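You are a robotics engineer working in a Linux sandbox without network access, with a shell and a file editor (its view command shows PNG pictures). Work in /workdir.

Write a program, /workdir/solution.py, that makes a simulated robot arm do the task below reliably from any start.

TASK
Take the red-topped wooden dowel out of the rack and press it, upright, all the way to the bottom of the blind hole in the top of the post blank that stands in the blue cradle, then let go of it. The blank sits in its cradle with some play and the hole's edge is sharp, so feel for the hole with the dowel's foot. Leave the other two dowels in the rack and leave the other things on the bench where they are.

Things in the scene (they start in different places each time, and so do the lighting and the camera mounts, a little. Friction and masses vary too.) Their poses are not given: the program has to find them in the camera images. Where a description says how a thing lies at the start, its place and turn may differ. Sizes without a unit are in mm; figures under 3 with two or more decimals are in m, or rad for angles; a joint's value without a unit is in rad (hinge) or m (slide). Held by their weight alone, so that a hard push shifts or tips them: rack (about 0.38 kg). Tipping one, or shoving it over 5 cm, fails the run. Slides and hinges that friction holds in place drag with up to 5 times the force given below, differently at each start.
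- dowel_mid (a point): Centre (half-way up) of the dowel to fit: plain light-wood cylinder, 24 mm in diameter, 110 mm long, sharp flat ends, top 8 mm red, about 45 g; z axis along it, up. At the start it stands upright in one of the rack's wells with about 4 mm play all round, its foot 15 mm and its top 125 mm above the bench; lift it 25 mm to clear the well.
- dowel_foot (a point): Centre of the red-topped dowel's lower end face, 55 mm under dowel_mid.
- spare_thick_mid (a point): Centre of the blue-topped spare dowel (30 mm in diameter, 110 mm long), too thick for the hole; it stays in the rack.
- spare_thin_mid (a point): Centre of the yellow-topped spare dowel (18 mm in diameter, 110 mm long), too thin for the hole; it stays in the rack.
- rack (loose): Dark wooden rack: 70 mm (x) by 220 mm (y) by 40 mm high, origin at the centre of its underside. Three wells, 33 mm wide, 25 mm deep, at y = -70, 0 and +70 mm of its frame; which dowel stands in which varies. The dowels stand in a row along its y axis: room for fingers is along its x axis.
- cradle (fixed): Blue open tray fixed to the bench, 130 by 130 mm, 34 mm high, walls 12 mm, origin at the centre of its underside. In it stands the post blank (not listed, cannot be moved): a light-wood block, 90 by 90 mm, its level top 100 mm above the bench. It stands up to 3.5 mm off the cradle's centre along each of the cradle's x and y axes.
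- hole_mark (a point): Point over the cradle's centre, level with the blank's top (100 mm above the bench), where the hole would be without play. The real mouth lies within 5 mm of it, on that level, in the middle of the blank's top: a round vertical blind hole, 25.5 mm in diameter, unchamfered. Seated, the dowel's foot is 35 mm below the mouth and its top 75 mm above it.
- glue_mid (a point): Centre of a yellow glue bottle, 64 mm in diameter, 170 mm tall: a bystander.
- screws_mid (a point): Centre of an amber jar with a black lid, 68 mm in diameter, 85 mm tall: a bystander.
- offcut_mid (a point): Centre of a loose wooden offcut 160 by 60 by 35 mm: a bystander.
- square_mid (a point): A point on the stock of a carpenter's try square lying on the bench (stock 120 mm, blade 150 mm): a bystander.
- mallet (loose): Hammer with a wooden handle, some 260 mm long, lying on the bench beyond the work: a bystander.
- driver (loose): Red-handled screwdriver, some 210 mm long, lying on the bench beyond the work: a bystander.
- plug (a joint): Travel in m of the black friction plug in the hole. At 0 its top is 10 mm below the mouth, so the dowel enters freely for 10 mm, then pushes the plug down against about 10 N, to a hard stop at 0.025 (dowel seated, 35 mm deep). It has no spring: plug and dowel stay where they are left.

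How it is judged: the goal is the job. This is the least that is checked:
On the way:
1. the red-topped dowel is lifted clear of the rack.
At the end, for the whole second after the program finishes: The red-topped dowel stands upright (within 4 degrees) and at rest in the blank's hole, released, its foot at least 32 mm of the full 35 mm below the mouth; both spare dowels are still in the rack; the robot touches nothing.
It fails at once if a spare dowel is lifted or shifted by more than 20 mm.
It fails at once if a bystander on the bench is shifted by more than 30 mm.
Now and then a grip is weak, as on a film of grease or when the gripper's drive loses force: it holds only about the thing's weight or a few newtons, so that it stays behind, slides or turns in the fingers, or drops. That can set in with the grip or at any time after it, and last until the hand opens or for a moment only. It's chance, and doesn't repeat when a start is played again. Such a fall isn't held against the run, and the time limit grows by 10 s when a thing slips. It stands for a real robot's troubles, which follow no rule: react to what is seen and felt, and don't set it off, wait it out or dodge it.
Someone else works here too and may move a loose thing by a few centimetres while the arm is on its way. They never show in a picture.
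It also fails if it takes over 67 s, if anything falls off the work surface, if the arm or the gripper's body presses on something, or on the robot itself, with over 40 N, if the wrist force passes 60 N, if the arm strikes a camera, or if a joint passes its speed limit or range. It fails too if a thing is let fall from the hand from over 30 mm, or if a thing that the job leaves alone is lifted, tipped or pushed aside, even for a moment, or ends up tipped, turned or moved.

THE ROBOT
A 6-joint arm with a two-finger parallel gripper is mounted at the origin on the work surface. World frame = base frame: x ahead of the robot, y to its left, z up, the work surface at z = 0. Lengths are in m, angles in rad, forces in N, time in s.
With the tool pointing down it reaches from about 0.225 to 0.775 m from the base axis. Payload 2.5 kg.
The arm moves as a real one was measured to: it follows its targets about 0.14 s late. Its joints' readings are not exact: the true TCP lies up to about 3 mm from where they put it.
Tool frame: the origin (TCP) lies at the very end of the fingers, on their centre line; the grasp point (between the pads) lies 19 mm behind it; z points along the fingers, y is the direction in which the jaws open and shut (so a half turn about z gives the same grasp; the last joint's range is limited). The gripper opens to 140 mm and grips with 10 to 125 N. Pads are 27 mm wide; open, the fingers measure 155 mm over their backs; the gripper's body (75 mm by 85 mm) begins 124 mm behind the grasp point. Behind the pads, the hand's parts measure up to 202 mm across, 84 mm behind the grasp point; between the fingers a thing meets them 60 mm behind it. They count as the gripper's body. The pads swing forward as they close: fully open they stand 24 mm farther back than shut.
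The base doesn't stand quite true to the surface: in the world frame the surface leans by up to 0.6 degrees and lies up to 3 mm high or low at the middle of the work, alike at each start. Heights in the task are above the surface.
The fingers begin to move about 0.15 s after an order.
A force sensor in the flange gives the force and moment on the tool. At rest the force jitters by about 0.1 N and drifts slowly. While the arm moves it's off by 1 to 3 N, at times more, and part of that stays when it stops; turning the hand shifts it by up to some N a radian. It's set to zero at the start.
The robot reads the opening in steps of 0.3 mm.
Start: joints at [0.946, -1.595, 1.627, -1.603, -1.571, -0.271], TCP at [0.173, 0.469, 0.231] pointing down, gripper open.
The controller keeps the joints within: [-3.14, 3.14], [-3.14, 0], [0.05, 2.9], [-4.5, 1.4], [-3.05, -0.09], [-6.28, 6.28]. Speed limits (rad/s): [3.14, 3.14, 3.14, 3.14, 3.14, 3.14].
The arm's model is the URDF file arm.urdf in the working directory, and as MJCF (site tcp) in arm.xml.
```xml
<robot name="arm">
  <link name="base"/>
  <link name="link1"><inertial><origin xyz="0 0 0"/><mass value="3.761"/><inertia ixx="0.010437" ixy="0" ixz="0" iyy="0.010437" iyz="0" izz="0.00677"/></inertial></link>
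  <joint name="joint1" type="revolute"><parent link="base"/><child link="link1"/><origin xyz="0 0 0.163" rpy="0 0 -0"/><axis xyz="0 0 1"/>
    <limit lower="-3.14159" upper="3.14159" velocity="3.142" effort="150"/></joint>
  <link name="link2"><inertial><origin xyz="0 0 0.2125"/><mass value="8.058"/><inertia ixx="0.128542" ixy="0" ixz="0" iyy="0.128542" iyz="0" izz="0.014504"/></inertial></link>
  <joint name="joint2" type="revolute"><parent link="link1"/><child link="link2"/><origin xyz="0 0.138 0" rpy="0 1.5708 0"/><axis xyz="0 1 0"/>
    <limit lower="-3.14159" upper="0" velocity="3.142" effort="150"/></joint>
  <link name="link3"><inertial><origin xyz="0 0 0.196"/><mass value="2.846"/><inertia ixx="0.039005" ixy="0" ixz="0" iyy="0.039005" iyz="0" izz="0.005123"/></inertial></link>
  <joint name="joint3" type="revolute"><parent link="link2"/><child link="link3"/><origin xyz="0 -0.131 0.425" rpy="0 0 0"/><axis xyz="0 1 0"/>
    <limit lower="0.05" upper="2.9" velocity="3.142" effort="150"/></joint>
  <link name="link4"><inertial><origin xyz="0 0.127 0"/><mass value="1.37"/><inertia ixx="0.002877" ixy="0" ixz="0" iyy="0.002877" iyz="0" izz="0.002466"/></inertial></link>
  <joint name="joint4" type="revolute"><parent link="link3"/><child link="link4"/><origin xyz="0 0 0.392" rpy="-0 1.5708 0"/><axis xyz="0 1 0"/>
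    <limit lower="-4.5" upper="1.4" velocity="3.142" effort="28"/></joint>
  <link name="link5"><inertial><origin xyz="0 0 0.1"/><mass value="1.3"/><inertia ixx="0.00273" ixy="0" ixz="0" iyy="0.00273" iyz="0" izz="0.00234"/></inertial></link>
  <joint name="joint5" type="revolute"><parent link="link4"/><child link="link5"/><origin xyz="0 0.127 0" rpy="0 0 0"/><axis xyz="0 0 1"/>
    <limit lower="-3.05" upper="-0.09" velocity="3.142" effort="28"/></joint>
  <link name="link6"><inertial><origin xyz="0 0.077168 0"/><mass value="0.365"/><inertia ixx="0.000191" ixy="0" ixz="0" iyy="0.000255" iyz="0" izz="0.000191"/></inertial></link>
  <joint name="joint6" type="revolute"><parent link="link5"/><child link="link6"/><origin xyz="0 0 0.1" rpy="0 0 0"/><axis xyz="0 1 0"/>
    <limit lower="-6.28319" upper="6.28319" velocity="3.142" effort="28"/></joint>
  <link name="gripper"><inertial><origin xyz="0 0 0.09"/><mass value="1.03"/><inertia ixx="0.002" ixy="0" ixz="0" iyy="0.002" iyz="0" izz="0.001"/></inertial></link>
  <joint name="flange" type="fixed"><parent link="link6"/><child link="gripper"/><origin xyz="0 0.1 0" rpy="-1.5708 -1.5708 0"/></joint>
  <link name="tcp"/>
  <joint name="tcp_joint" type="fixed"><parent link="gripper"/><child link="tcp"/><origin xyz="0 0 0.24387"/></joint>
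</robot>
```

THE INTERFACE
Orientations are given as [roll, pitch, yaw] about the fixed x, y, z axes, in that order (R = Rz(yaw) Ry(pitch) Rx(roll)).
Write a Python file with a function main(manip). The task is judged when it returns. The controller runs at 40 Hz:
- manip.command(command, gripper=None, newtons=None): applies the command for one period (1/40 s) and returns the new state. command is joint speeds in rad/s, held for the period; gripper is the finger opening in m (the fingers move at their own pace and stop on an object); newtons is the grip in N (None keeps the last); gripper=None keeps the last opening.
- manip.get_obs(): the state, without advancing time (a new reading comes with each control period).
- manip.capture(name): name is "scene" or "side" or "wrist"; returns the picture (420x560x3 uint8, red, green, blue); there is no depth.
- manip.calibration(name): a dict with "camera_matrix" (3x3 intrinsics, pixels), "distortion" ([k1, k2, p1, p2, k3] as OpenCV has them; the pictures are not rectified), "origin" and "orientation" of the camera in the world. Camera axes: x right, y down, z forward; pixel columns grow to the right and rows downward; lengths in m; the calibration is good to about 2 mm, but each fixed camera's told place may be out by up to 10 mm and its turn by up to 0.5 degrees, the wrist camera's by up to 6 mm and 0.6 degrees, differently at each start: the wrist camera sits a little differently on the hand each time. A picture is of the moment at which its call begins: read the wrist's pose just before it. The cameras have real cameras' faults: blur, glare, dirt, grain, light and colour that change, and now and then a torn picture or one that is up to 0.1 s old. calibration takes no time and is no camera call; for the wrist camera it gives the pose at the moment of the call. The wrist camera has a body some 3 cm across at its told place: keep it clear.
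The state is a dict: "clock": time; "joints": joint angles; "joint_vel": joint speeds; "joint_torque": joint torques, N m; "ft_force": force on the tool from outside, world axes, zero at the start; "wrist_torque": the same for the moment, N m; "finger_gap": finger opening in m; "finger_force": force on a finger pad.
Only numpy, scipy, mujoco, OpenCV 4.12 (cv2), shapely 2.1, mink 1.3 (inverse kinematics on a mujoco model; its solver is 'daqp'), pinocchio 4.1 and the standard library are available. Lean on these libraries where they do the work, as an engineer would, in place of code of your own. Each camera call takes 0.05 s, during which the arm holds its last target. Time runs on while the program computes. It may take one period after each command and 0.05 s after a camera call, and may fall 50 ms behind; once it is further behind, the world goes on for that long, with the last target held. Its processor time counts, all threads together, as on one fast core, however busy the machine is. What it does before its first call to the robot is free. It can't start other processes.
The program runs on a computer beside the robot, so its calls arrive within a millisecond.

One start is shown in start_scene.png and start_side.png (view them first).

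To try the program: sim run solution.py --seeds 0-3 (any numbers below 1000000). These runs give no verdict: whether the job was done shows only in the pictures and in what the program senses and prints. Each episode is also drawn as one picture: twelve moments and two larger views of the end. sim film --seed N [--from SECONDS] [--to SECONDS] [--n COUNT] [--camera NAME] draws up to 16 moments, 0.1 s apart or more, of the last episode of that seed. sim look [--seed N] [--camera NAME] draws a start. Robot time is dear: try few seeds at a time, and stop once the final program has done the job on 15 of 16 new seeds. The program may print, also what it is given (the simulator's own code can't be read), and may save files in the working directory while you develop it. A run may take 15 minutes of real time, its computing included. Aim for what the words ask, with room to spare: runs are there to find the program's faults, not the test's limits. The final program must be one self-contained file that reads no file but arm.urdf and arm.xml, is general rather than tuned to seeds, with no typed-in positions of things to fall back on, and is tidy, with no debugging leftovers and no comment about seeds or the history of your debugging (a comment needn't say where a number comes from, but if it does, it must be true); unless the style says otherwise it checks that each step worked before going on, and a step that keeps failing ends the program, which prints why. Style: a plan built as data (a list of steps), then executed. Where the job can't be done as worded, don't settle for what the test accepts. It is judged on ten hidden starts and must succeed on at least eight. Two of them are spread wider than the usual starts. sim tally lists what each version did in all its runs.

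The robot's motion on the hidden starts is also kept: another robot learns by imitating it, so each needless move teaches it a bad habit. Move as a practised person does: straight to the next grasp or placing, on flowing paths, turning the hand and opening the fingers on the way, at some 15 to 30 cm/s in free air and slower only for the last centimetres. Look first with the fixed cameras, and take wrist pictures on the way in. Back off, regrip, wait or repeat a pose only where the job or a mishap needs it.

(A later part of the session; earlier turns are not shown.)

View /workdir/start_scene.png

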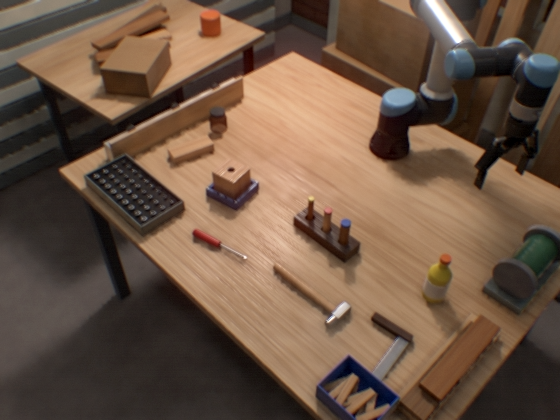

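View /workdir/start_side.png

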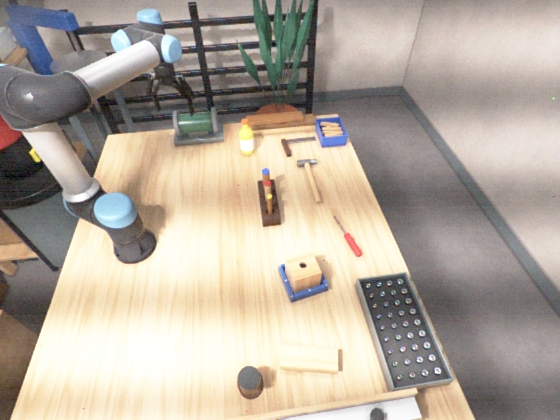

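```bash
cd /workdir; cat > t3.py <<'E'
import pickle,glob,cv2,numpy as np
np.set_printoptions(precision=2,suppress=True,linewidth=200)
for k,f in enumerate(sorted(glob.glob('d/e*.pkl'))):
    log,pics=pickle.load(open(f,'rb'))
    for i,(tag,o,q,p,pa) in enumerate(log):
        st={'go':2 if k==0 else 30,'close':2,'lift':4,'hold':3,'slide':4,'up':4,'touch':8}.get(tag,12)
        if k==0 and tag=='touch' and o['clock']>17.4: st=2
        if i%st==0: print('%-6s %.3f'%(tag,o['clock']),p*1e3,(pa-p)*1e3,o['ft_force'],o['wrist_torque'],'%.1f %.1f'%(o['finger_gap']*1e3,o['finger_force']))
E
python t3.py
```

```text
go     0.967 [173.36 468.8  231.18] [-0.13  0.24  0.01] [-0.06 -0.27  0.1 ] [ 0. -0. -0.] 140.1 0.0
go     1.017 [174.4  466.91 231.11] [-1.11  2.06  0.08] [-0.19  0.06 -0.17] [ 0.04  0.02 -0.  ] 140.1 0.0
go     1.067 [176.44 463.21 230.99] [-2.87  5.23  0.17] [-0.36  0.9   0.12] [0.08 0.05 0.  ] 140.1 0.0
go     1.117 [179.43 457.8  230.81] [-5.    9.02  0.25] [-0.92  1.43 -0.69] [ 0.13  0.06 -0.01] 136.0 0.0
go     1.167 [183.31 450.76 230.57] [-7.22 13.06  0.38] [-0.72  1.39 -0.67] [0.14 0.07 0.  ] 123.9 0.0
go     1.217 [188.04 442.18 230.28] [-9.41 17.1   0.53] [-0.05  1.52 -0.91] [ 0.14  0.05 -0.  ] 111.5 0.0
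go     1.267 [193.58 432.15 229.94] [-11.52  21.02   0.68] [-0.93  1.49 -0.35] [0.14 0.08 0.  ] 98.9 0.0
go     1.317 [199.87 420.75 229.55] [-13.51  24.75   0.83] [-1.6   1.58 -0.97] [ 0.14  0.08 -0.  ] 86.4 0.0
go     1.417 [206.86 408.07 229.12] [-10.19  18.97   0.7 ] [ 0.36 -1.32 -0.8 ] [-0.25 -0.16  0.01] 70.2 0.0
go     1.467 [214.51 394.21 228.65] [-13.77  25.47   0.98] [-1.13  1.63 -0.15] [0.18 0.11 0.01] 69.9 0.0
go     1.517 [222.76 379.24 228.14] [-17.    31.44   1.19] [-1.19  2.41 -0.03] [0.21 0.14 0.  ] 69.9 0.0
go     1.567 [231.57 363.26 227.6 ] [-19.39  35.96   1.33] [-1.87  1.67 -0.25] [0.17 0.12 0.  ] 69.9 0.0
go     1.617 [240.9  346.36 227.03] [-21.16  39.45   1.47] [-1.14  1.58  0.45] [0.13 0.08 0.  ] 69.9 0.0
go     1.667 [250.68 328.62 226.43] [-22.55  42.29   1.61] [-0.78  1.04 -0.11] [0.13 0.09 0.  ] 69.9 0.0
go     1.717 [260.88 310.14 225.8 ] [-23.7   44.7    1.73] [-0.36  2.23 -0.46] [0.11 0.06 0.  ] 69.9 0.0
go     1.767 [271.44 290.99 225.15] [-24.69  46.79   1.83] [-1.21  2.   -0.91] [ 0.08  0.06 -0.01] 69.9 0.0
go     1.867 [282.32 271.27 224.48] [-16.35  31.87   1.28] [ 1.68 -3.   -0.5 ] [-0.49 -0.29 -0.01] 69.9 0.0
go     1.917 [293.46 251.07 223.8 ] [-20.75  39.37   1.51] [-1.    1.75  0.12] [ 0.2   0.15 -0.  ] 69.9 0.0
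go     1.967 [304.82 230.47 223.1 ] [-24.28  45.8    1.75] [-1.18  1.64 -0.28] [ 0.25  0.17 -0.  ] 69.9 0.0
go     2.017 [316.36 209.56 222.39] [-26.33  49.86   1.86] [-1.75  1.6   0.08] [0.17 0.13 0.  ] 69.9 0.0
go     2.067 [328.01 188.43 221.68] [-27.42  52.3    1.92] [-1.41  0.48 -0.79] [0.11 0.1  0.  ] 69.9 0.0
go     2.117 [339.74 167.17 220.95] [-28.    53.76   1.96] [-2.15  0.65  0.6 ] [0.08 0.08 0.  ] 69.9 0.0
go     2.167 [351.49 145.87 220.23] [-28.27  54.6    1.97] [-1.94  0.86 -0.6 ] [ 0.05  0.06 -0.  ] 69.9 0.0
go     2.217 [363.22 124.61 219.51] [-28.38  55.04   2.02] [-2.53 -0.2  -0.22] [0.03 0.07 0.01] 69.9 0.0
go     2.317 [374.87 103.48 218.8 ] [-17.99  35.91   1.24] [ 0.82 -2.88  0.67] [-0.57 -0.32  0.01] 69.9 0.0
go     2.367 [386.4   82.57 218.09] [-22.09  42.4    1.4 ] [-2.9   1.38 -0.84] [0.14 0.16 0.  ] 69.9 0.0
go     2.417 [397.77  61.97 217.39] [-25.09  47.72   1.7 ] [-2.22  1.99 -0.15] [0.21 0.19 0.01] 69.9 0.0
go     2.467 [408.91  41.77 216.7 ] [-26.4   50.4    1.89] [-2.    1.66 -0.08] [0.14 0.12 0.  ] 69.9 0.0
go     2.517 [419.79  22.05 216.04] [-26.69  51.21   1.97] [-2.35  0.62 -0.31] [0.07 0.09 0.01] 69.9 0.0
go     2.567 [430.35   2.9  215.39] [-26.44  50.89   1.98] [-1.5   0.3   0.25] [ 0.04  0.05 -0.  ] 69.9 0.0
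go     2.617 [440.55 -15.59 214.76] [-25.88  49.86   1.97] [-1.79  0.43 -0.38] [ 0.02  0.05 -0.  ] 69.9 0.0
go     2.667 [450.33 -33.33 214.16] [-25.13  48.37   1.93] [-1.78  0.54 -0.51] [0.   0.04 0.  ] 69.9 0.0
go     2.767 [459.66 -50.23 213.59] [-15.31  29.84   1.21] [ 0.88 -1.89 -1.16] [-0.49 -0.24 -0.  ] 69.9 0.0
go     2.817 [468.47 -66.21 213.04] [-17.86  33.64   1.14] [-2.21  1.14 -0.21] [0.1  0.13 0.  ] 69.9 0.0
go     2.867 [476.72 -81.17 212.54] [-19.37  36.26   1.35] [-2.68  0.6   0.05] [0.13 0.14 0.  ] 69.9 0.0
go     2.917 [484.37 -95.03 212.07] [-19.46  36.52   1.49] [-1.57  1.15 -0.44] [ 0.08  0.1  -0.01] 69.9 0.0
go     2.967 [ 491.36 -107.71  211.64] [-18.69  35.14   1.5 ] [-1.82  0.87  0.25] [ 0.01  0.05 -0.  ] 69.9 0.0
go     3.017 [ 497.65 -119.11  211.25] [-17.43  32.77   1.4 ] [-2.45 -1.39  0.59] [-0.03  0.04  0.01] 69.9 0.0
go     3.067 [ 503.19 -129.14  210.91] [-15.88  29.8    1.26] [-1.92  0.13 -0.07] [-0.06  0.02  0.01] 69.9 0.0
go     3.117 [ 507.92 -137.72  210.62] [-14.12  26.42   1.08] [-1.63 -0.26 -0.67] [-0.06  0.03  0.01] 69.9 0.0
go     3.217 [ 511.8  -144.76  210.38] [-7.5  13.95  0.48] [-1.36 -2.09  0.4 ] [-0.27 -0.08  0.  ] 69.9 0.0
go     3.267 [ 514.79 -150.18  210.2 ] [-7.34 13.41  0.32] [-2.23  0.29  0.25] [ 0.    0.09 -0.  ] 69.9 0.0
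go     3.317 [ 516.83 -153.87  210.07] [-6.49 11.86  0.31] [-2.19 -0.4  -0.25] [0.01 0.08 0.  ] 69.9 0.0
go     3.367 [ 517.87 -155.76  210.01] [-4.87  8.89  0.25] [-2.5  -1.05 -0.21] [-0.06  0.05  0.01] 69.9 0.0
go     3.417 [ 518. -156.  210.] [-2.88  5.23  0.11] [-2.51 -0.37 -0.3 ] [-0.08  0.03  0.  ] 69.9 0.0
go     3.467 [ 518. -156.  210.] [-1.5   2.66 -0.01] [-2.76  0.35 -0.1 ] [-0.05  0.06 -0.  ] 69.9 0.0
go     3.517 [ 518. -156.  210.] [-0.76  1.27 -0.03] [-2.62  0.48 -0.43] [-0.02  0.07 -0.  ] 69.9 0.0
go     3.567 [ 518. -156.  210.] [-0.37  0.59 -0.07] [-2.71  0.31 -0.24] [ 0.01  0.08 -0.  ] 69.9 0.0
go     3.617 [ 518. -156.  210.] [-0.18  0.27 -0.06] [-2.81  0.5  -0.55] [0.02 0.08 0.  ] 69.9 0.0
go     3.667 [ 518. -156.  210.] [-0.09  0.13 -0.04] [-2.63  0.47 -0.61] [0.03 0.09 0.  ] 69.9 0.0
go     3.717 [ 518. -156.  210.] [-0.04  0.06 -0.02] [-2.77  0.74 -0.67] [0.03 0.09 0.  ] 69.9 0.0
go     3.767 [ 518. -156.  210.] [-0.02  0.03 -0.01] [-2.74  0.55 -0.58] [0.03 0.09 0.  ] 69.9 0.0
over   3.917 [ 518. -156.  210.] [ 0.   -0.    0.01] [-2.78  0.58 -0.79] [ 0.03  0.09 -0.  ] 69.9 0.0
over   4.217 [ 518. -156.  210.] [0.01 0.   0.01] [-2.47  0.64 -0.33] [0.03 0.09 0.  ] 69.9 0.0
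over   4.517 [ 518. -156.  210.] [0.01 0.   0.01] [-2.86  0.56 -0.68] [0.04 0.09 0.  ] 69.9 0.0
over   4.867 [ 520.66 -156.22  196.71] [-1.96  0.13 10.62] [-2.85 -0.07  0.73] [0.02 0.12 0.01] 69.9 0.0
over   5.167 [ 529.04 -156.92  154.81] [-3.14  0.2  16.28] [-3.01 -1.14 -0.4 ] [0.01 0.09 0.01] 69.9 0.0
over   5.467 [ 530. -157.  150.] [-0.19  0.06  0.45] [-2.51  0.13  0.1 ] [0.02 0.09 0.01] 69.9 0.0
down   5.817 [ 521.33 -157.    150.  ] [ 5.23  0.01 -0.07] [-1.93  0.42 -0.11] [0.03 0.06 0.  ] 69.9 0.0
down   6.117 [ 520.5  -157.    133.76] [ 0.29 -0.1  10.81] [-2.42  0.38  0.32] [ 0.02  0.09 -0.  ] 69.9 0.0
down   6.517 [ 520.5  -157.     96.24] [-0.1   0.07 10.91] [-2.97 -0.19 -0.88] [0.03 0.11 0.  ] 69.9 0.0
down   6.867 [ 520.5 -157.    80. ] [-0.07  0.04  1.72] [-2.65  0.62 -0.31] [0.04 0.09 0.01] 69.9 0.0
close  7.167 [ 520.5 -157.    80. ] [ 0.01 -0.    0.03] [-2.62  0.39  0.22] [ 0.03  0.1  -0.  ] 69.9 0.0
close  7.217 [ 520.5 -157.    80. ] [ 0.01 -0.    0.01] [-2.76  0.3   0.09] [0.03 0.1  0.01] 69.9 0.0
close  7.267 [ 520.5 -157.    80. ] [ 0.01 -0.    0.02] [-2.94  0.4   0.  ] [0.02 0.09 0.  ] 69.9 0.0
close  7.317 [ 520.5 -157.    80. ] [ 0.   -0.01  0.01] [-2.61  0.25 -0.04] [0.02 0.09 0.01] 66.0 0.0
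close  7.367 [ 520.5 -157.    80. ] [ 0.01 -0.    0.01] [-2.66  0.51 -0.14] [ 0.02  0.09 -0.  ] 54.0 0.0
close  7.417 [ 520.5 -157.    80. ] [ 0.01 -0.    0.01] [-2.75  0.39 -0.19] [0.02 0.09 0.01] 41.4 0.0
close  7.467 [ 520.5 -157.    80. ] [ 0.02 -0.01  0.01] [-1.19  0.33  0.78] [ 0.04 -0.12  0.01] 28.8 0.0
close  7.517 [ 520.5 -157.    80. ] [-0.01 -0.   -0.01] [-2.24  0.5  -0.35] [0.05 0.07 0.01] 22.1 58.4
close  7.567 [ 520.5 -157.    80. ] [-0.03  0.02 -0.03] [-2.32  0.46 -0.25] [ 0.03  0.09 -0.  ] 22.1 58.4
close  7.617 [ 520.5 -157.    80. ] [-0.03  0.01 -0.04] [-2.38  0.61 -0.17] [0.03 0.08 0.01] 22.1 58.4
close  7.667 [ 520.5 -157.    80. ] [-0.03  0.02 -0.04] [-2.26  0.59 -0.65] [0.03 0.09 0.  ] 22.1 58.4
close  7.717 [ 520.5 -157.    80. ] [-0.03  0.02 -0.05] [-2.05  0.62 -0.31] [ 0.04  0.08 -0.  ] 22.1 58.4
close  7.767 [ 520.5 -157.    80. ] [-0.03  0.02 -0.04] [-2.22  0.47 -0.34] [ 0.03  0.08 -0.  ] 22.1 58.4
close  7.817 [ 520.5 -157.    80. ] [-0.03  0.02 -0.04] [-2.3   0.76 -0.34] [0.03 0.08 0.01] 22.1 58.4
close  7.867 [ 520.5 -157.    80. ] [-0.02  0.02 -0.04] [-2.36  0.5  -0.39] [0.04 0.08 0.  ] 22.1 58.4
close  7.917 [ 520.5 -157.    80. ] [-0.03  0.02 -0.04] [-2.41  0.87 -0.34] [0.03 0.08 0.  ] 22.1 58.4
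close  7.967 [ 520.5 -157.    80. ] [-0.02  0.02 -0.04] [-2.38  0.5  -0.49] [0.03 0.09 0.01] 22.1 58.4
close  8.017 [ 520.5 -157.    80. ] [-0.03  0.02 -0.04] [-2.28  0.43 -0.14] [0.04 0.08 0.01] 22.1 58.4
close  8.067 [ 520.5 -157.    80. ] [-0.03  0.01 -0.04] [-2.35  0.53 -0.3 ] [0.03 0.08 0.  ] 22.1 58.4
close  8.117 [ 520.5 -157.    80. ] [-0.02  0.02 -0.03] [-2.39  0.63 -0.34] [0.03 0.07 0.  ] 22.1 58.4
lift   8.267 [ 520.5  -157.     81.99] [-0.05  0.02 -1.98] [-2.34  0.79 -0.56] [0.04 0.09 0.01] 22.1 58.4
lift   8.367 [ 520.5  -157.     90.19] [-0.16  0.1  -8.31] [-2.38 -0.29 -1.58] [0.01 0.08 0.01] 22.1 58.4
lift   8.517 [ 520.5  -157.    103.58] [ -0.01   0.01 -12.43] [-2.58  0.22 -1.82] [0.   0.08 0.01] 22.1 58.4
lift   8.617 [ 520.5  -157.    120.89] [ -0.18   0.1  -19.88] [-2.46 -0.91 -2.17] [0.01 0.09 0.01] 22.1 58.4
lift   8.767 [ 520.5  -157.    140.88] [  0.19  -0.1  -19.19] [-1.62  0.03 -2.05] [0.   0.07 0.01] 22.1 58.4
lift   8.867 [ 520.5  -157.    162.29] [ -0.06   0.03 -25.58] [-2.8   0.27 -2.49] [0.03 0.07 0.  ] 22.1 58.4
lift   9.017 [ 520.5  -157.    183.85] [  0.32  -0.17 -21.04] [-2.83  0.05 -1.5 ] [0.01 0.09 0.  ] 22.1 58.4
lift   9.117 [ 520.5  -157.    204.31] [  0.04  -0.02 -25.17] [-2.74 -0.33 -1.03] [0.01 0.08 0.01] 22.1 58.4
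lift   9.267 [ 520.5  -157.    222.41] [  0.32  -0.17 -17.97] [-1.91  0.33 -0.76] [0.02 0.1  0.  ] 22.1 58.4
lift   9.367 [ 520.5 -157.   236.9] [  0.07  -0.04 -18.64] [-2.17  0.27 -1.44] [0.02 0.08 0.  ] 22.1 58.4
lift   9.517 [ 520.5  -157.    246.52] [  0.22  -0.13 -10.  ] [-2.57  0.03 -1.23] [0.01 0.08 0.  ] 22.1 58.4
lift   9.617 [ 520.5 -157.   250. ] [ 0.08 -0.05 -6.03] [-1.77 -0.08 -0.39] [0.01 0.07 0.  ] 22.1 58.4
carry  9.967 [ 529.13 -133.1   250.  ] [ -3.87 -10.83  -0.07] [-3.45 -0.59 -1.18] [-0.04  0.11  0.01] 22.1 58.4
carry  10.317 [550.08 -75.05 250.  ] [ -8.18 -22.94  -0.03] [-3.07 -1.8  -0.67] [-0.16  0.15  0.01] 22.1 58.4
carry  10.667 [575.97  -3.35 250.  ] [-10.07 -28.5   -0.02] [-1.99 -1.25  0.26] [-0.1   0.12  0.01] 22.1 58.4
carry  11.017 [599.39  61.53 250.  ] [ -8.81 -25.04   0.02] [-2.23 -0.73 -0.46] [-0.03  0.09  0.01] 22.1 58.4
carry  11.367 [612.95  99.09 250.  ] [ -4.3  -12.11  -0.03] [-2.71 -0.08 -0.44] [0.06 0.07 0.01] 22.1 58.4
carry  11.717 [614. 102. 250.] [-0.12 -0.22 -0.08] [-2.39 -0.04 -0.65] [0.02 0.07 0.  ] 22.1 58.4
hover  12.167 [614.  102.  232.2] [ 0.16 -0.01 11.98] [-2.58  0.   -0.43] [0.01 0.08 0.01] 22.1 58.4
hover  12.467 [614. 102. 220.] [-0.13  0.01  1.32] [-2.29  0.63 -0.83] [0.02 0.07 0.01] 22.1 58.4
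hover  12.817 [614.   102.   213.67] [0.06 0.01 5.33] [-2.03  0.29 -0.06] [0.02 0.07 0.01] 22.1 58.4
hover  13.117 [614. 102. 200.] [-0.1   0.    2.72] [-2.57  0.47 -0.81] [ 0.02  0.09 -0.  ] 22.1 58.4
hover  13.467 [614.   102.   198.15] [-0.01 -0.    1.77] [-2.83  0.12 -0.36] [-0.    0.09  0.01] 22.1 58.4
hover  13.767 [614.   102.   180.22] [-0.01 -0.    6.41] [-2.38  0.24 -0.4 ] [0.01 0.08 0.01] 22.1 58.4
hover  14.067 [614. 102. 180.] [-0.05  0.    0.03] [-2.83  0.61 -0.24] [0.03 0.1  0.01] 22.1 58.4
touch  14.217 [614.    99.71 179.48] [-0.01  2.09  0.45] [-2.87  0.68 -0.13] [0.06 0.11 0.01] 22.1 58.4
touch  14.417 [614.    87.74 176.76] [-0.01  7.71  1.71] [-2.1   0.71 -0.38] [0.04 0.09 0.  ] 22.1 58.4
touch  14.617 [614.  80. 175.] [-0.02  4.08  0.86] [-2.31 -0.18 -0.82] [-0.04  0.08 -0.  ] 22.1 58.4
touch  14.817 [614.  80. 175.] [-0.02  0.22 -0.01] [-2.41  0.43 -0.8 ] [0.01 0.08 0.  ] 22.1 58.4
touch  15.017 [614.  80. 175.] [-0.02  0.02 -0.04] [-2.54  0.43 -0.74] [ 0.02  0.08 -0.  ] 22.1 58.4
touch  15.267 [614.   80.  174.2] [-0.03  0.    0.43] [-2.23  0.28 -0.55] [0.02 0.09 0.01] 22.1 58.4
touch  15.467 [614.   80.  173.4] [-0.02  0.    0.46] [-2.39  0.15 -0.8 ] [0.01 0.09 0.01] 22.1 58.4
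touch  15.667 [614.   80.  172.6] [-0.03  0.    0.46] [-2.04  0.14 -0.93] [0.   0.06 0.01] 22.1 58.4
touch  15.867 [614.   80.  171.8] [-0.02  0.01  0.47] [-2.34  0.57 -0.61] [ 0.02  0.09 -0.  ] 22.1 58.4
touch  16.067 [614.  80. 171.] [-0.03 -0.    0.47] [-2.16  0.32 -0.77] [0.03 0.09 0.  ] 22.1 58.4
touch  16.267 [614.   80.  170.2] [-0.03  0.01  0.47] [-2.39  0.12 -0.21] [0.02 0.09 0.01] 22.1 58.4
touch  16.467 [614.   80.  169.4] [-0.03  0.    0.47] [-2.65  0.29 -0.41] [0.02 0.08 0.  ] 22.1 58.4
touch  16.667 [614.   80.  168.6] [-0.03  0.    0.47] [-2.41  0.57 -0.48] [ 0.02  0.09 -0.  ] 22.1 58.4
touch  16.867 [614.   80.  167.8] [-0.02  0.    0.47] [-2.23  0.47 -0.67] [0.02 0.09 0.01] 22.1 58.4
touch  17.067 [614.  80. 167.] [-0.03  0.    0.46] [-2.23  0.03 -0.46] [0.01 0.07 0.01] 22.1 58.4
touch  17.267 [614.   80.  166.2] [-0.02  0.    0.46] [-2.31  0.16 -0.61] [0.01 0.09 0.01] 22.1 58.4
touch  17.417 [614.   80.  165.6] [-0.03  0.    0.46] [-2.41 -0.22 -0.79] [0.   0.09 0.01] 22.1 58.4
touch  17.467 [614.   80.  165.4] [-0.03  0.01  0.46] [-2.37 -0.63 -0.49] [-0.01  0.09  0.01] 22.1 58.4
touch  17.517 [614.   80.  165.2] [-0.03  0.01  0.45] [-2.56 -0.35 -0.67] [-0.01  0.08  0.  ] 22.1 58.4
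touch  17.567 [614.  80. 165.] [-0.02  0.    0.47] [-2.59 -0.15 -1.34] [-0.01  0.08  0.01] 22.1 58.4
touch  17.617 [614.   80.  164.8] [-0.02  0.01  0.46] [-2.59 -0.32 -1.1 ] [-0.01  0.09  0.01] 22.1 58.4
touch  17.667 [614.   80.  164.6] [-0.03  0.01  0.46] [-2.87 -0.49 -0.81] [-0.01  0.09  0.02] 22.1 58.4
touch  17.717 [614.   80.  164.4] [-0.03  0.    0.46] [-3.03  0.39 -1.  ] [0.01 0.09 0.01] 22.1 58.4
touch  17.767 [614.   80.  164.2] [-0.02  0.    0.46] [-3.03 -0.06 -0.92] [-0.    0.11  0.01] 22.1 58.4
touch  17.817 [614.  80. 164.] [-0.02  0.01  0.47] [-2.96  0.02 -0.61] [0.02 0.1  0.  ] 22.1 58.4
touch  17.867 [614.   80.  163.8] [-0.02  0.01  0.47] [-2.71  0.02 -0.69] [0.01 0.1  0.01] 22.1 58.4
touch  17.917 [614.   80.  163.6] [-0.03  0.01  0.46] [-2.71  0.31 -0.39] [0.01 0.1  0.  ] 22.1 58.4
touch  17.967 [614.   80.  163.4] [0.03 0.   0.6 ] [-3.38  0.09  2.83] [0.04 0.4  0.  ] 22.1 58.6
touch  18.017 [614.   80.  163.2] [0.09 0.   0.77] [-3.82  0.32  4.5 ] [0.06 0.54 0.01] 22.1 58.8
touch  18.067 [614.  80. 163.] [0.14 0.   0.92] [-3.89  0.62  6.8 ] [0.07 0.7  0.01] 22.1 58.9
touch  18.117 [614.   80.  162.8] [0.2 0.  1.1] [-4.03  0.51  8.42] [0.07 0.86 0.01] 22.1 59.1
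touch  18.167 [614.   80.  162.6] [0.25 0.01 1.26] [-4.49  0.63 10.18] [0.08 1.01 0.01] 22.1 59.3
touch  18.217 [614.   80.  162.4] [0.31 0.   1.42] [-5.    0.24 11.99] [0.09 1.17 0.01] 22.1 59.4
hold   18.292 [614.   80.  162.4] [ 0.38 -0.    1.4 ] [-5.36  0.4  14.11] [0.11 1.37 0.01] 22.1 59.6
hold   18.367 [614.   80.  162.4] [ 0.4  -0.01  1.38] [-5.93  0.12 14.86] [0.1  1.5  0.02] 22.1 59.7
hold   18.442 [614.   80.  162.4] [ 0.41 -0.    1.38] [-5.68  0.25 14.9 ] [0.1  1.53 0.01] 22.1 59.7
hold   18.517 [614.   80.  162.4] [ 0.41 -0.    1.38] [-5.81  0.15 15.14] [0.1  1.54 0.02] 22.1 59.7
hold   18.592 [614.   80.  162.4] [0.41 0.01 1.38] [-5.96  0.23 15.32] [0.11 1.54 0.02] 22.1 59.7
< truncated lines 146-160 >
...618.    79.26 162.4 ] [0.39 0.51 1.39] [-6.32  1.36 15.6 ] [0.34 1.58 0.01] 22.1 59.7
slide  20.217 [618.    78.73 162.4 ] [0.52 0.79 1.39] [-4.66  1.92 14.4 ] [0.63 0.95 0.01] 22.1 59.7
slide  20.317 [618.    78.15 162.4 ] [0.62 1.   1.41] [-3.47  2.39 13.86] [0.86 0.57 0.01] 22.1 59.6
slide  20.417 [618.    77.55 162.4 ] [0.69 1.1  1.41] [-2.85  2.51 13.32] [0.94 0.32 0.01] 22.1 59.6
slide  20.517 [618.    76.99 162.4 ] [0.74 1.09 1.41] [-2.49  2.58 13.05] [0.98 0.19 0.01] 22.1 59.6
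slide  20.617 [618.    76.52 162.4 ] [0.76 1.01 1.41] [-2.03  2.86 12.77] [0.99 0.14 0.01] 22.1 59.6
slide  20.717 [618.    76.17 162.4 ] [0.78 0.86 1.42] [-2.08  2.89 12.89] [1.   0.12 0.  ] 22.1 59.6
slide  20.817 [618.    76.01 162.4 ] [0.77 0.65 1.42] [-2.17  2.92 13.11] [1.   0.12 0.  ] 22.1 59.6
up     20.917 [618.    76.   162.87] [0.77 0.44 0.96] [-2.52  3.03 12.51] [0.97 0.08 0.  ] 22.1 59.5
up     21.017 [618.    76.   164.62] [ 0.59  0.27 -0.66] [-1.63  1.69  5.71] [ 0.43 -0.23  0.  ] 22.1 58.8
up     21.117 [618.    76.   167.07] [-0.01  0.04 -2.66] [-2.4   0.61 -1.18] [0.01 0.1  0.  ] 22.1 58.4
up     21.217 [618.    76.   169.61] [-0.04  0.01 -3.19] [-1.78  0.17 -0.22] [ 0.02  0.08 -0.  ] 22.1 58.4
up     21.317 [618.   76.  171.6] [-0.02  0.01 -2.76] [-2.83  1.04 -1.25] [ 0.04  0.1  -0.01] 22.1 58.4
up     21.417 [618.   76.  172.4] [ 0.    0.   -1.51] [-2.21  0.69 -0.52] [ 0.02  0.07 -0.01] 22.1 58.4
up     21.517 [618.   76.  172.4] [ 0.01  0.   -0.41] [-2.36  0.5  -0.87] [0.03 0.07 0.  ] 22.1 58.4
up     21.617 [618.   76.  172.4] [ 0.01  0.   -0.11] [-2.26  0.62 -1.34] [0.02 0.08 0.  ] 22.1 58.4
go     0.583 [173.39 468.78 231.18] [-0.16  0.26  0.01] [-0.06  0.02 -0.07] [ 0.01 -0.   -0.  ] 140.1 0.0
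go     1.383 [289.96 275.43 225.16] [-29.36  51.01   1.82] [1.24 2.26 0.64] [0.09 0.04 0.  ] 69.9 0.0
go     2.233 [490.95 -57.94 214.76] [-30.93  54.33   2.19] [ 3.3   2.62 -0.57] [-0.01 -0.02 -0.02] 69.9 0.0
go     3.083 [ 583.   -210.62  210.  ] [-1.8   2.85 -0.03] [ 1.84  2.83 -0.2 ] [-0.07 -0.06 -0.03] 69.9 0.0
over   3.533 [ 583.   -210.62  210.  ] [-0.01  0.01 -0.01] [1.53 3.87 0.11] [ 0.04 -0.01 -0.04] 69.9 0.0
over   3.833 [ 583.   -210.62  210.  ] [ 0. -0.  0.] [ 1.61  3.84 -0.03] [ 0.04 -0.01 -0.04] 69.9 0.0
over   4.133 [ 583.   -210.62  210.  ] [-0.   -0.01 -0.  ] [ 1.6   3.82 -0.19] [ 0.03 -0.01 -0.04] 69.9 0.0
over   4.483 [ 581.78 -211.06  196.71] [ 1.1   0.27 10.64] [1.83 3.48 1.21] [ 0.04 -0.02 -0.04] 69.9 0.0
over   4.783 [ 577.94 -212.46  154.81] [ 1.6   0.48 16.25] [ 1.94  3.23 -0.38] [ 0.03  0.   -0.04] 69.9 0.0
over   5.083 [ 577.5  -212.62  150.  ] [-0.01  0.06  0.46] [1.6  3.82 0.31] [ 0.04 -0.01 -0.04] 69.9 0.0
down   5.433 [ 577.96 -212.62  150.  ] [-0.26  0.05  0.  ] [2.01 3.54 0.77] [ 0.05 -0.01 -0.04] 69.9 0.0
down   5.733 [ 578.   -212.62  133.76] [ 0.13 -0.08 10.8 ] [1.57 3.93 1.36] [ 0.04 -0.   -0.04] 69.9 0.0
down   6.133 [ 578.   -212.62   96.24] [-0.13  0.07 10.82] [ 1.8   3.89 -0.64] [ 0.05  0.02 -0.03] 69.9 0.0
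down   6.483 [ 578.   -212.62   80.  ] [-0.09  0.05  1.68] [ 2.37  3.33 -0.43] [ 0.04 -0.01 -0.04] 69.9 0.0
close  6.783 [ 578.   -212.62   80.  ] [-0.01  0.01  0.01] [2.24 3.49 0.36] [ 0.04 -0.01 -0.05] 69.9 0.0
close  6.833 [ 578.   -212.62   80.  ] [-0.    0.    0.01] [2.22 3.53 0.33] [ 0.04 -0.01 -0.05] 69.9 0.0
close  6.883 [ 578.   -212.62   80.  ] [-0.  0. -0.] [2.2  3.89 0.42] [ 0.04 -0.01 -0.05] 69.9 0.0
close  6.933 [ 578.   -212.62   80.  ] [0. 0. 0.] [2.18 3.78 0.15] [ 0.04 -0.01 -0.05] 66.0 0.0
close  6.983 [ 578.   -212.62   80.  ] [-0.  0.  0.] [2.25 3.6  0.08] [ 0.04 -0.01 -0.05] 54.0 0.0
close  7.033 [ 578.   -212.62   80.  ] [-0.    0.   -0.01] [2.52 3.66 0.22] [ 0.04 -0.02 -0.05] 41.4 0.0
close  7.083 [ 578.   -212.62   80.  ] [0.02 0.01 0.01] [2.07 3.79 0.72] [ 0.07 -0.   -0.05] 28.8 0.0
close  7.133 [ 578.   -212.62   80.  ] [ 0.02  0.03 -0.  ] [2.12 3.51 0.27] [ 0.03 -0.02 -0.05] 22.1 58.4
close  7.183 [ 578.   -212.62   80.  ] [-0.02  0.02 -0.04] [ 1.85  3.37 -0.17] [ 0.03 -0.01 -0.04] 22.1 58.4
close  7.233 [ 578.   -212.62   80.  ] [-0.02  0.02 -0.04] [ 2.11  3.43 -0.01] [ 0.03 -0.01 -0.05] 22.1 58.4
close  7.283 [ 578.   -212.62   80.  ] [-0.03  0.02 -0.05] [ 2.27  3.55 -0.06] [ 0.04 -0.02 -0.05] 22.1 59.3
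close  7.333 [ 578.   -212.62   80.  ] [-0.03  0.02 -0.05] [ 2.04  3.63 -0.15] [ 0.04 -0.01 -0.04] 22.1 59.4
close  7.383 [ 578.   -212.62   80.  ] [-0.02  0.02 -0.04] [2.04 3.65 0.07] [ 0.04 -0.01 -0.05] 23.1 24.2
close  7.433 [ 578.   -212.62   80.  ] [-0.03  0.02 -0.05] [2.27 3.64 0.24] [ 0.04 -0.01 -0.05] 23.1 19.9
close  7.483 [ 578.   -212.62   80.  ] [-0.03  0.02 -0.05] [1.96 3.63 0.01] [ 0.03 -0.   -0.05] 23.1 19.4
close  7.533 [ 578.   -212.62   80.  ] [-0.03  0.02 -0.05] [ 2.02  3.54 -0.42] [ 0.03 -0.01 -0.04] 23.1 19.3
close  7.583 [ 578.   -212.62   80.  ] [-0.03  0.02 -0.05] [1.94 3.34 0.03] [ 0.03 -0.   -0.05] 23.1 19.3
close  7.633 [ 578.   -212.62   80.  ] [-0.03  0.02 -0.05] [ 2.07  3.76 -0.05] [ 0.03 -0.01 -0.04] 23.1 19.3
close  7.683 [ 578.   -212.62   80.  ] [-0.03  0.02 -0.05] [2.03 3.36 0.13] [ 0.04 -0.01 -0.05] 23.1 19.3
close  7.733 [ 578.   -212.62   80.  ] [-0.03  0.02 -0.05] [2.03 3.7  0.03] [ 0.04 -0.01 -0.04] 23.1 19.3
lift   7.883 [ 578.   -212.62   81.99] [-0.04  0.03 -1.99] [ 1.99  3.39 -0.17] [ 0.03 -0.02 -0.04] 23.1 19.3
lift   7.983 [ 578.   -212.62   90.19] [-0.16  0.1  -8.35] [ 2.12  3.09 -0.54] [ 0.04 -0.   -0.05] 23.1 19.3
lift   8.133 [ 578.   -212.62  103.58] [ -0.01   0.01 -12.43] [ 2.16  3.74 -1.28] [ 0.02 -0.01 -0.04] 23.1 19.3
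lift   8.233 [ 578.   -212.62  120.89] [ -0.18   0.11 -19.93] [ 1.49  4.13 -2.1 ] [ 0.02 -0.01 -0.04] 23.1 19.3
lift   8.383 [ 578.   -212.62  140.88] [  0.18  -0.11 -19.16] [ 1.69  3.73 -0.8 ] [ 0.03 -0.02 -0.05] 23.1 19.3
lift   8.483 [ 578.   -212.62  162.29] [ -0.06   0.04 -25.62] [ 2.31  3.71 -1.73] [ 0.04 -0.01 -0.04] 23.1 19.3
lift   8.633 [ 578.   -212.62  183.85] [  0.31  -0.17 -21.  ] [ 1.51  3.74 -0.87] [ 0.03 -0.01 -0.04] 23.1 19.3
lift   8.733 [ 578.   -212.62  204.31] [  0.03  -0.02 -25.2 ] [ 2.46  3.27 -1.66] [ 0.03 -0.01 -0.05] 23.1 19.3
lift   8.883 [ 578.   -212.62  222.41] [  0.31  -0.18 -17.92] [ 1.63  3.01 -1.01] [ 0.03 -0.01 -0.03] 23.1 19.3
lift   8.983 [ 578.   -212.62  236.9 ] [  0.07  -0.04 -18.66] [ 1.77  3.4  -1.02] [ 0.02 -0.01 -0.05] 23.1 19.3
lift   9.133 [ 578.   -212.62  246.52] [ 0.22 -0.13 -9.95] [ 1.59  3.36 -0.18] [ 0.03 -0.01 -0.04] 23.1 19.3
lift   9.233 [ 578.   -212.62  250.  ] [ 0.08 -0.05 -6.02] [ 2.1   3.74 -0.14] [ 0.03 -0.   -0.05] 23.1 19.3
carry  9.583 [ 584.83 -176.39  250.  ] [ -3.04 -16.38  -0.09] [1.26 3.8  0.24] [ 0.03 -0.   -0.04] 23.1 19.3
carry  9.933 [601.41 -88.39 250.  ] [ -6.33 -34.73  -0.01] [ 1.73  1.59 -0.69] [-0.22  0.04 -0.03] 23.1 19.3
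carry  10.283 [621.9   20.31 250.  ] [ -7.72 -43.16  -0.1 ] [ 2.46  1.38 -0.19] [-0.14  0.02 -0.05] 23.1 19.3
carry  10.633 [640.44 118.65 250.  ] [ -6.72 -37.94   0.05] [ 1.71  2.94 -0.88] [ 0.01  0.   -0.03] 23.1 19.3
carry  10.983 [651.17 175.59 250.  ] [ -3.3  -18.34  -0.02] [1.98 3.6  0.07] [ 0.13 -0.02 -0.04] 23.1 19.3
carry  11.333 [652. 180. 250.] [-0.08 -0.33 -0.09] [ 1.71  3.05 -0.42] [ 0.04 -0.02 -0.03] 23.1 19.3
hover  11.783 [652.  180.  232.2] [ 0.16  0.01 11.99] [1.88 3.17 0.2 ] [ 0.03  0.   -0.03] 23.1 19.3
hover  12.083 [652. 180. 220.] [-0.15 -0.01  1.26] [ 2.03  3.08 -0.67] [ 0.03 -0.   -0.05] 23.1 19.3
hover  12.433 [652.   180.   213.67] [0.06 0.   5.34] [1.54 2.89 1.07] [ 0.04 -0.   -0.04] 23.1 19.3
hover  12.733 [652. 180. 200.] [-0.09 -0.    2.71] [ 1.57  3.2  -0.07] [ 0.03 -0.   -0.04] 23.1 19.3
hover  13.083 [652.   180.   198.15] [-0.01 -0.    1.77] [1.81 3.48 0.1 ] [ 0.03 -0.   -0.05] 23.1 19.3
hover  13.383 [652.   180.   180.22] [-0.   -0.    6.42] [ 1.79  3.63 -0.35] [ 0.03  0.   -0.04] 23.1 19.3
hover  13.683 [652. 180. 180.] [-0.05 -0.    0.02] [ 2.1   3.54 -0.34] [ 0.03 -0.01 -0.05] 23.1 19.3
touch  13.833 [653.14 178.02 179.48] [-1.08  1.8   0.46] [ 2.    3.6  -0.27] [ 0.06  0.01 -0.04] 23.1 19.3
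touch  14.033 [659.13 167.65 176.76] [-3.85  6.72  1.75] [ 1.52  3.95 -0.31] [ 0.05  0.02 -0.04] 23.1 19.3
touch  14.233 [663.   160.95 175.  ] [-2.06  3.52  0.85] [1.89 3.48 0.03] [-0.02 -0.04 -0.04] 23.1 19.3
touch  14.433 [663.   160.95 175.  ] [-0.15  0.18 -0.04] [ 1.31  3.59 -0.82] [ 0.01 -0.   -0.04] 23.1 19.3
touch  14.633 [663.   160.95 175.  ] [-0.03  0.   -0.06] [ 1.46  3.31 -0.73] [ 0.02 -0.   -0.03] 23.1 19.3
touch  14.883 [663.   160.95 174.2 ] [-0.02 -0.    0.43] [ 1.41  3.9  -0.5 ] [ 0.02 -0.01 -0.03] 23.1 19.3
touch  15.083 [663.   160.95 173.4 ] [-0.02  0.    0.46] [ 1.38  3.3  -0.3 ] [ 0.02  0.   -0.04] 23.1 19.3
touch  15.283 [663.   160.95 172.6 ] [-0.02 -0.01  0.46] [ 1.34  3.35 -0.73] [ 0.02 -0.01 -0.04] 23.1 19.3
touch  15.483 [663.   160.95 171.8 ] [-0.02 -0.    0.46] [ 1.67  3.18 -0.29] [ 0.03 -0.01 -0.04] 23.1 19.3
touch  15.683 [663.   160.95 171.  ] [-0.03  0.    0.46] [ 1.46  3.49 -0.53] [ 0.02 -0.   -0.04] 23.1 19.3
touch  15.883 [663.   160.95 170.2 ] [-0.03 -0.    0.46] [ 1.17  3.41 -0.39] [ 0.03 -0.01 -0.03] 23.1 19.3
touch  16.083 [663.   160.95 169.4 ] [-0.03 -0.    0.46] [ 1.28  3.08 -0.25] [ 0.03 -0.   -0.03] 23.1 19.3
touch  16.283 [663.   160.95 168.6 ] [-0.03  0.    0.46] [ 1.33  3.28 -0.34] [ 0.03  0.   -0.03] 23.1 19.3
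touch  16.483 [663.   160.95 167.8 ] [-0.02  0.    0.47] [1.28 2.94 0.01] [ 0.02 -0.01 -0.03] 23.1 19.3
touch  16.683 [663.   160.95 167.  ] [-0.03  0.    0.45] [1.36 3.37 0.19] [ 0.03  0.   -0.04] 23.1 19.3
touch  16.883 [663.   160.95 166.2 ] [-0.02  0.    0.47] [ 1.5   3.16 -0.1 ] [ 0.03 -0.01 -0.04] 23.1 19.3
touch  17.083 [663.   160.95 165.4 ] [-0.02  0.    0.46] [1.4  3.14 0.11] [ 0.03 -0.   -0.04] 23.1 19.3
touch  17.283 [663.   160.95 164.6 ] [-0.03  0.    0.45] [1.81 3.59 0.25] [ 0.03 -0.   -0.04] 23.1 19.3
touch  17.483 [663.   160.95 163.8 ] [-0.02  0.    0.47] [ 1.76  3.64 -0.06] [ 0.03 -0.   -0.05] 23.1 19.3
touch  17.683 [663.   160.95 163.  ] [-0.03  0.    0.46] [ 1.39  3.56 -0.31] [ 0.03 -0.01 -0.04] 23.1 19.3
touch  17.883 [663.   160.95 162.2 ] [ 0.06 -0.    0.72] [1.45 3.7  2.82] [-0.02  0.18 -0.04] 23.1 19.3
touch  18.083 [663.   160.95 161.4 ] [ 0.06 -0.01  0.73] [1.38 3.47 2.44] [-0.03  0.16 -0.03] 23.1 19.3
touch  18.283 [663.   160.95 160.6 ] [ 0.08 -0.01  0.74] [1.52 3.13 2.99] [-0.03  0.14 -0.04] 23.4 19.3
touch  18.483 [663.   160.95 159.8 ] [ 0.07 -0.01  0.75] [1.2  3.06 2.65] [-0.03  0.13 -0.04] 23.4 19.3
touch  18.683 [663.   160.95 159.  ] [ 0.08 -0.02  0.74] [1.65 3.11 2.64] [-0.03  0.12 -0.03] 23.4 19.3
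touch  18.883 [663.   160.95 158.2 ] [ 0.08 -0.02  0.75] [1.68 2.82 2.47] [-0.04  0.12 -0.04] 23.4 19.3
touch  19.083 [663.   160.95 157.4 ] [ 0.09 -0.03  0.74] [1.63 2.62 2.52] [-0.05  0.12 -0.04] 23.4 19.3
touch  19.283 [663.   160.95 156.6 ] [ 0.09 -0.02  0.75] [1.71 2.83 2.33] [-0.04  0.11 -0.04] 23.4 19.3
touch  19.483 [663.   160.95 155.8 ] [ 0.08 -0.02  0.74] [1.9  2.33 2.2 ] [-0.04  0.11 -0.04] 23.4 19.3
touch  19.683 [663.   160.95 155.  ] [ 0.09 -0.02  0.74] [1.2  2.74 2.3 ] [-0.04  0.12 -0.04] 23.4 19.3
hold   19.708 [663.   160.95 155.  ] [ 0.09 -0.03  0.64] [1.37 2.71 2.46] [-0.04  0.11 -0.04] 23.4 19.3
hold   19.783 [663.   160.95 155.  ] [ 0.08 -0.01  0.4 ] [1.4  2.6  2.42] [-0.03  0.1  -0.03] 23.4 19.3
hold   19.858 [663.   160.95 155.  ] [ 0.08 -0.02  0.29] [1.56 2.72 2.33] [-0.04  0.11 -0.04] 23.4 19.3
hold   19.933 [663.   160.95 155.  ] [ 0.08 -0.02  0.24] [1.38 2.69 2.41] [-0.04  0.12 -0.03] 23.4 19.3
hold   20.008 [663.   160.95 155.  ] [ 0.09 -0.03  0.23] [1.46 2.92 2.24] [-0.04  0.12 -0.04] 23.4 19.3
hold   20.083 [663.   160.95 155.  ] [ 0.09 -0.02  0.24] [1.41 2.66 2.39] [-0.04  0.12 -0.03] 23.4 19.3
hold   20.158 [663.   160.95 155.  ] [ 0.09 -0.02  0.23] [1.36 2.89 2.27] [-0.04  0.12 -0.03] 23.4 19.3
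hold   20.233 [663.   160.95 155.  ] [ 0.09 -0.02  0.24] [1.49 2.87 2.15] [-0.05  0.13 -0.04] 23.4 19.3
slide  20.333 [663.01 160.95 155.  ] [ 0.08 -0.02  0.24] [1.37 2.77 2.22] [-0.04  0.13 -0.04] 23.4 19.3
slide  20.433 [663.15 161.03 155.  ] [-0.05 -0.09  0.23] [1.23 2.64 2.11] [-0.06  0.16 -0.04] 23.4 19.3
slide  20.533 [663.45 161.21 155.  ] [-0.27 -0.18  0.22] [1.15 2.48 2.29] [-0.06  0.22 -0.04] 23.4 19.3
slide  20.633 [663.86 161.44 155.  ] [-0.43 -0.28  0.22] [1.28 2.32 2.39] [-0.07  0.22 -0.03] 23.4 19.3
slide  20.733 [664.35 161.72 155.  ] [-0.53 -0.37  0.22] [1.07 2.3  2.79] [-0.07  0.21 -0.03] 23.4 19.3
slide  20.833 [664.86 162.02 155.  ] [-0.59 -0.41  0.22] [0.98 2.05 2.54] [-0.08  0.21 -0.03] 23.4 19.3
slide  20.933 [665.37 162.31 155.  ] [-0.59 -0.41  0.21] [1.13 2.44 2.23] [-0.09  0.21 -0.02] 23.4 19.3
slide  21.033 [665.82 162.58 155.  ] [-0.55 -0.38  0.21] [0.96 2.75 2.19] [-0.08  0.21 -0.04] 23.4 19.3
slide  21.133 [666.18 162.79 155.  ] [-0.45 -0.33  0.22] [1.12 2.63 2.29] [-0.09  0.21 -0.03] 23.4 19.3
slide  21.233 [666.41 162.92 155.  ] [-0.29 -0.24  0.22] [1.3  2.77 2.1 ] [-0.09  0.2  -0.04] 23.4 19.3
slide  21.333 [666.47 162.94 155.  ] [-0.09 -0.11  0.22] [1.26 2.87 2.34] [-0.08  0.21 -0.03] 23.4 19.3
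slide  21.433 [666.55 162.8  155.  ] [-0.06  0.08  0.21] [0.95 2.9  2.44] [-0.06  0.22 -0.03] 23.4 19.3
slide  21.533 [666.72 162.5  155.  ] [-0.14  0.24  0.2 ] [0.99 2.99 2.11] [-0.    0.22 -0.05] 23.4 19.3
slide  21.633 [666.96 162.09 155.  ] [-0.24  0.49  0.16] [1.61 3.17 1.67] [ 0.09  0.11 -0.04] 23.4 19.3
slide  21.733 [667.24 161.6  155.  ] [-0.3   0.64  0.13] [1.53 3.27 1.49] [ 0.13  0.06 -0.04] 23.4 19.3
slide  21.833 [667.54 161.09 155.  ] [-0.33  0.7   0.13] [1.62 3.79 1.75] [ 0.13  0.05 -0.04] 23.4 19.3
slide  21.933 [667.83 160.58 155.  ] [-0.34  0.71  0.13] [1.25 3.76 1.22] [ 0.14  0.06 -0.03] 23.4 19.3
slide  22.033 [668.09 160.13 155.  ] [-0.31  0.66  0.12] [1.38 3.88 0.8 ] [ 0.13  0.06 -0.04] 23.4 19.3
slide  22.133 [668.3  159.76 155.  ] [-0.25  0.56  0.13] [1.57 3.94 0.97] [ 0.14  0.06 -0.04] 23.4 19.3
slide  22.233 [668.43 159.54 155.  ] [-0.16  0.41  0.13] [1.7  3.66 1.1 ] [ 0.13  0.06 -0.04] 23.4 19.3
up     22.333 [668.46 159.48 155.06] [-0.05  0.21  0.07] [1.45 3.77 1.4 ] [ 0.13  0.07 -0.04] 23.4 19.3
up     22.433 [668.46 159.48 156.21] [-0.03  0.07 -1.03] [ 1.63  3.34 -0.37] [ 0.02 -0.01 -0.03] 23.4 19.2
up     22.533 [668.46 159.48 158.4 ] [-0.07  0.02 -2.42] [ 1.52  3.7  -0.36] [ 0.02 -0.01 -0.04] 23.4 19.2
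up     22.633 [668.46 159.48 160.97] [-0.05  0.01 -3.14] [ 1.39  3.42 -0.42] [ 0.02 -0.   -0.05] 23.4 19.2
up     22.733 [668.46 159.48 163.31] [-0.04  0.01 -3.09] [ 1.93  3.11 -0.83] [ 0.02 -0.01 -0.04] 23.4 19.2
up     22.833 [668.46 159.48 164.79] [-0.01  0.   -2.24] [ 2.12  3.33 -0.43] [ 0.01 -0.   -0.04] 23.4 19.2
up     22.933 [668.46 159.48 165.  ] [ 0.01  0.01 -0.81] [ 2.27  3.88 -0.2 ] [ 0.03 -0.01 -0.05] 23.4 19.2
up     23.033 [668.46 159.48 165.  ] [-0.    0.   -0.21] [ 1.66  3.78 -0.5 ] [ 0.03 -0.01 -0.04] 23.4 19.2
up     23.133 [668.46 159.48 165.  ] [-0.01  0.01 -0.08] [ 1.67  3.82 -0.2 ] [ 0.03 -0.   -0.04] 23.4 19.2
```

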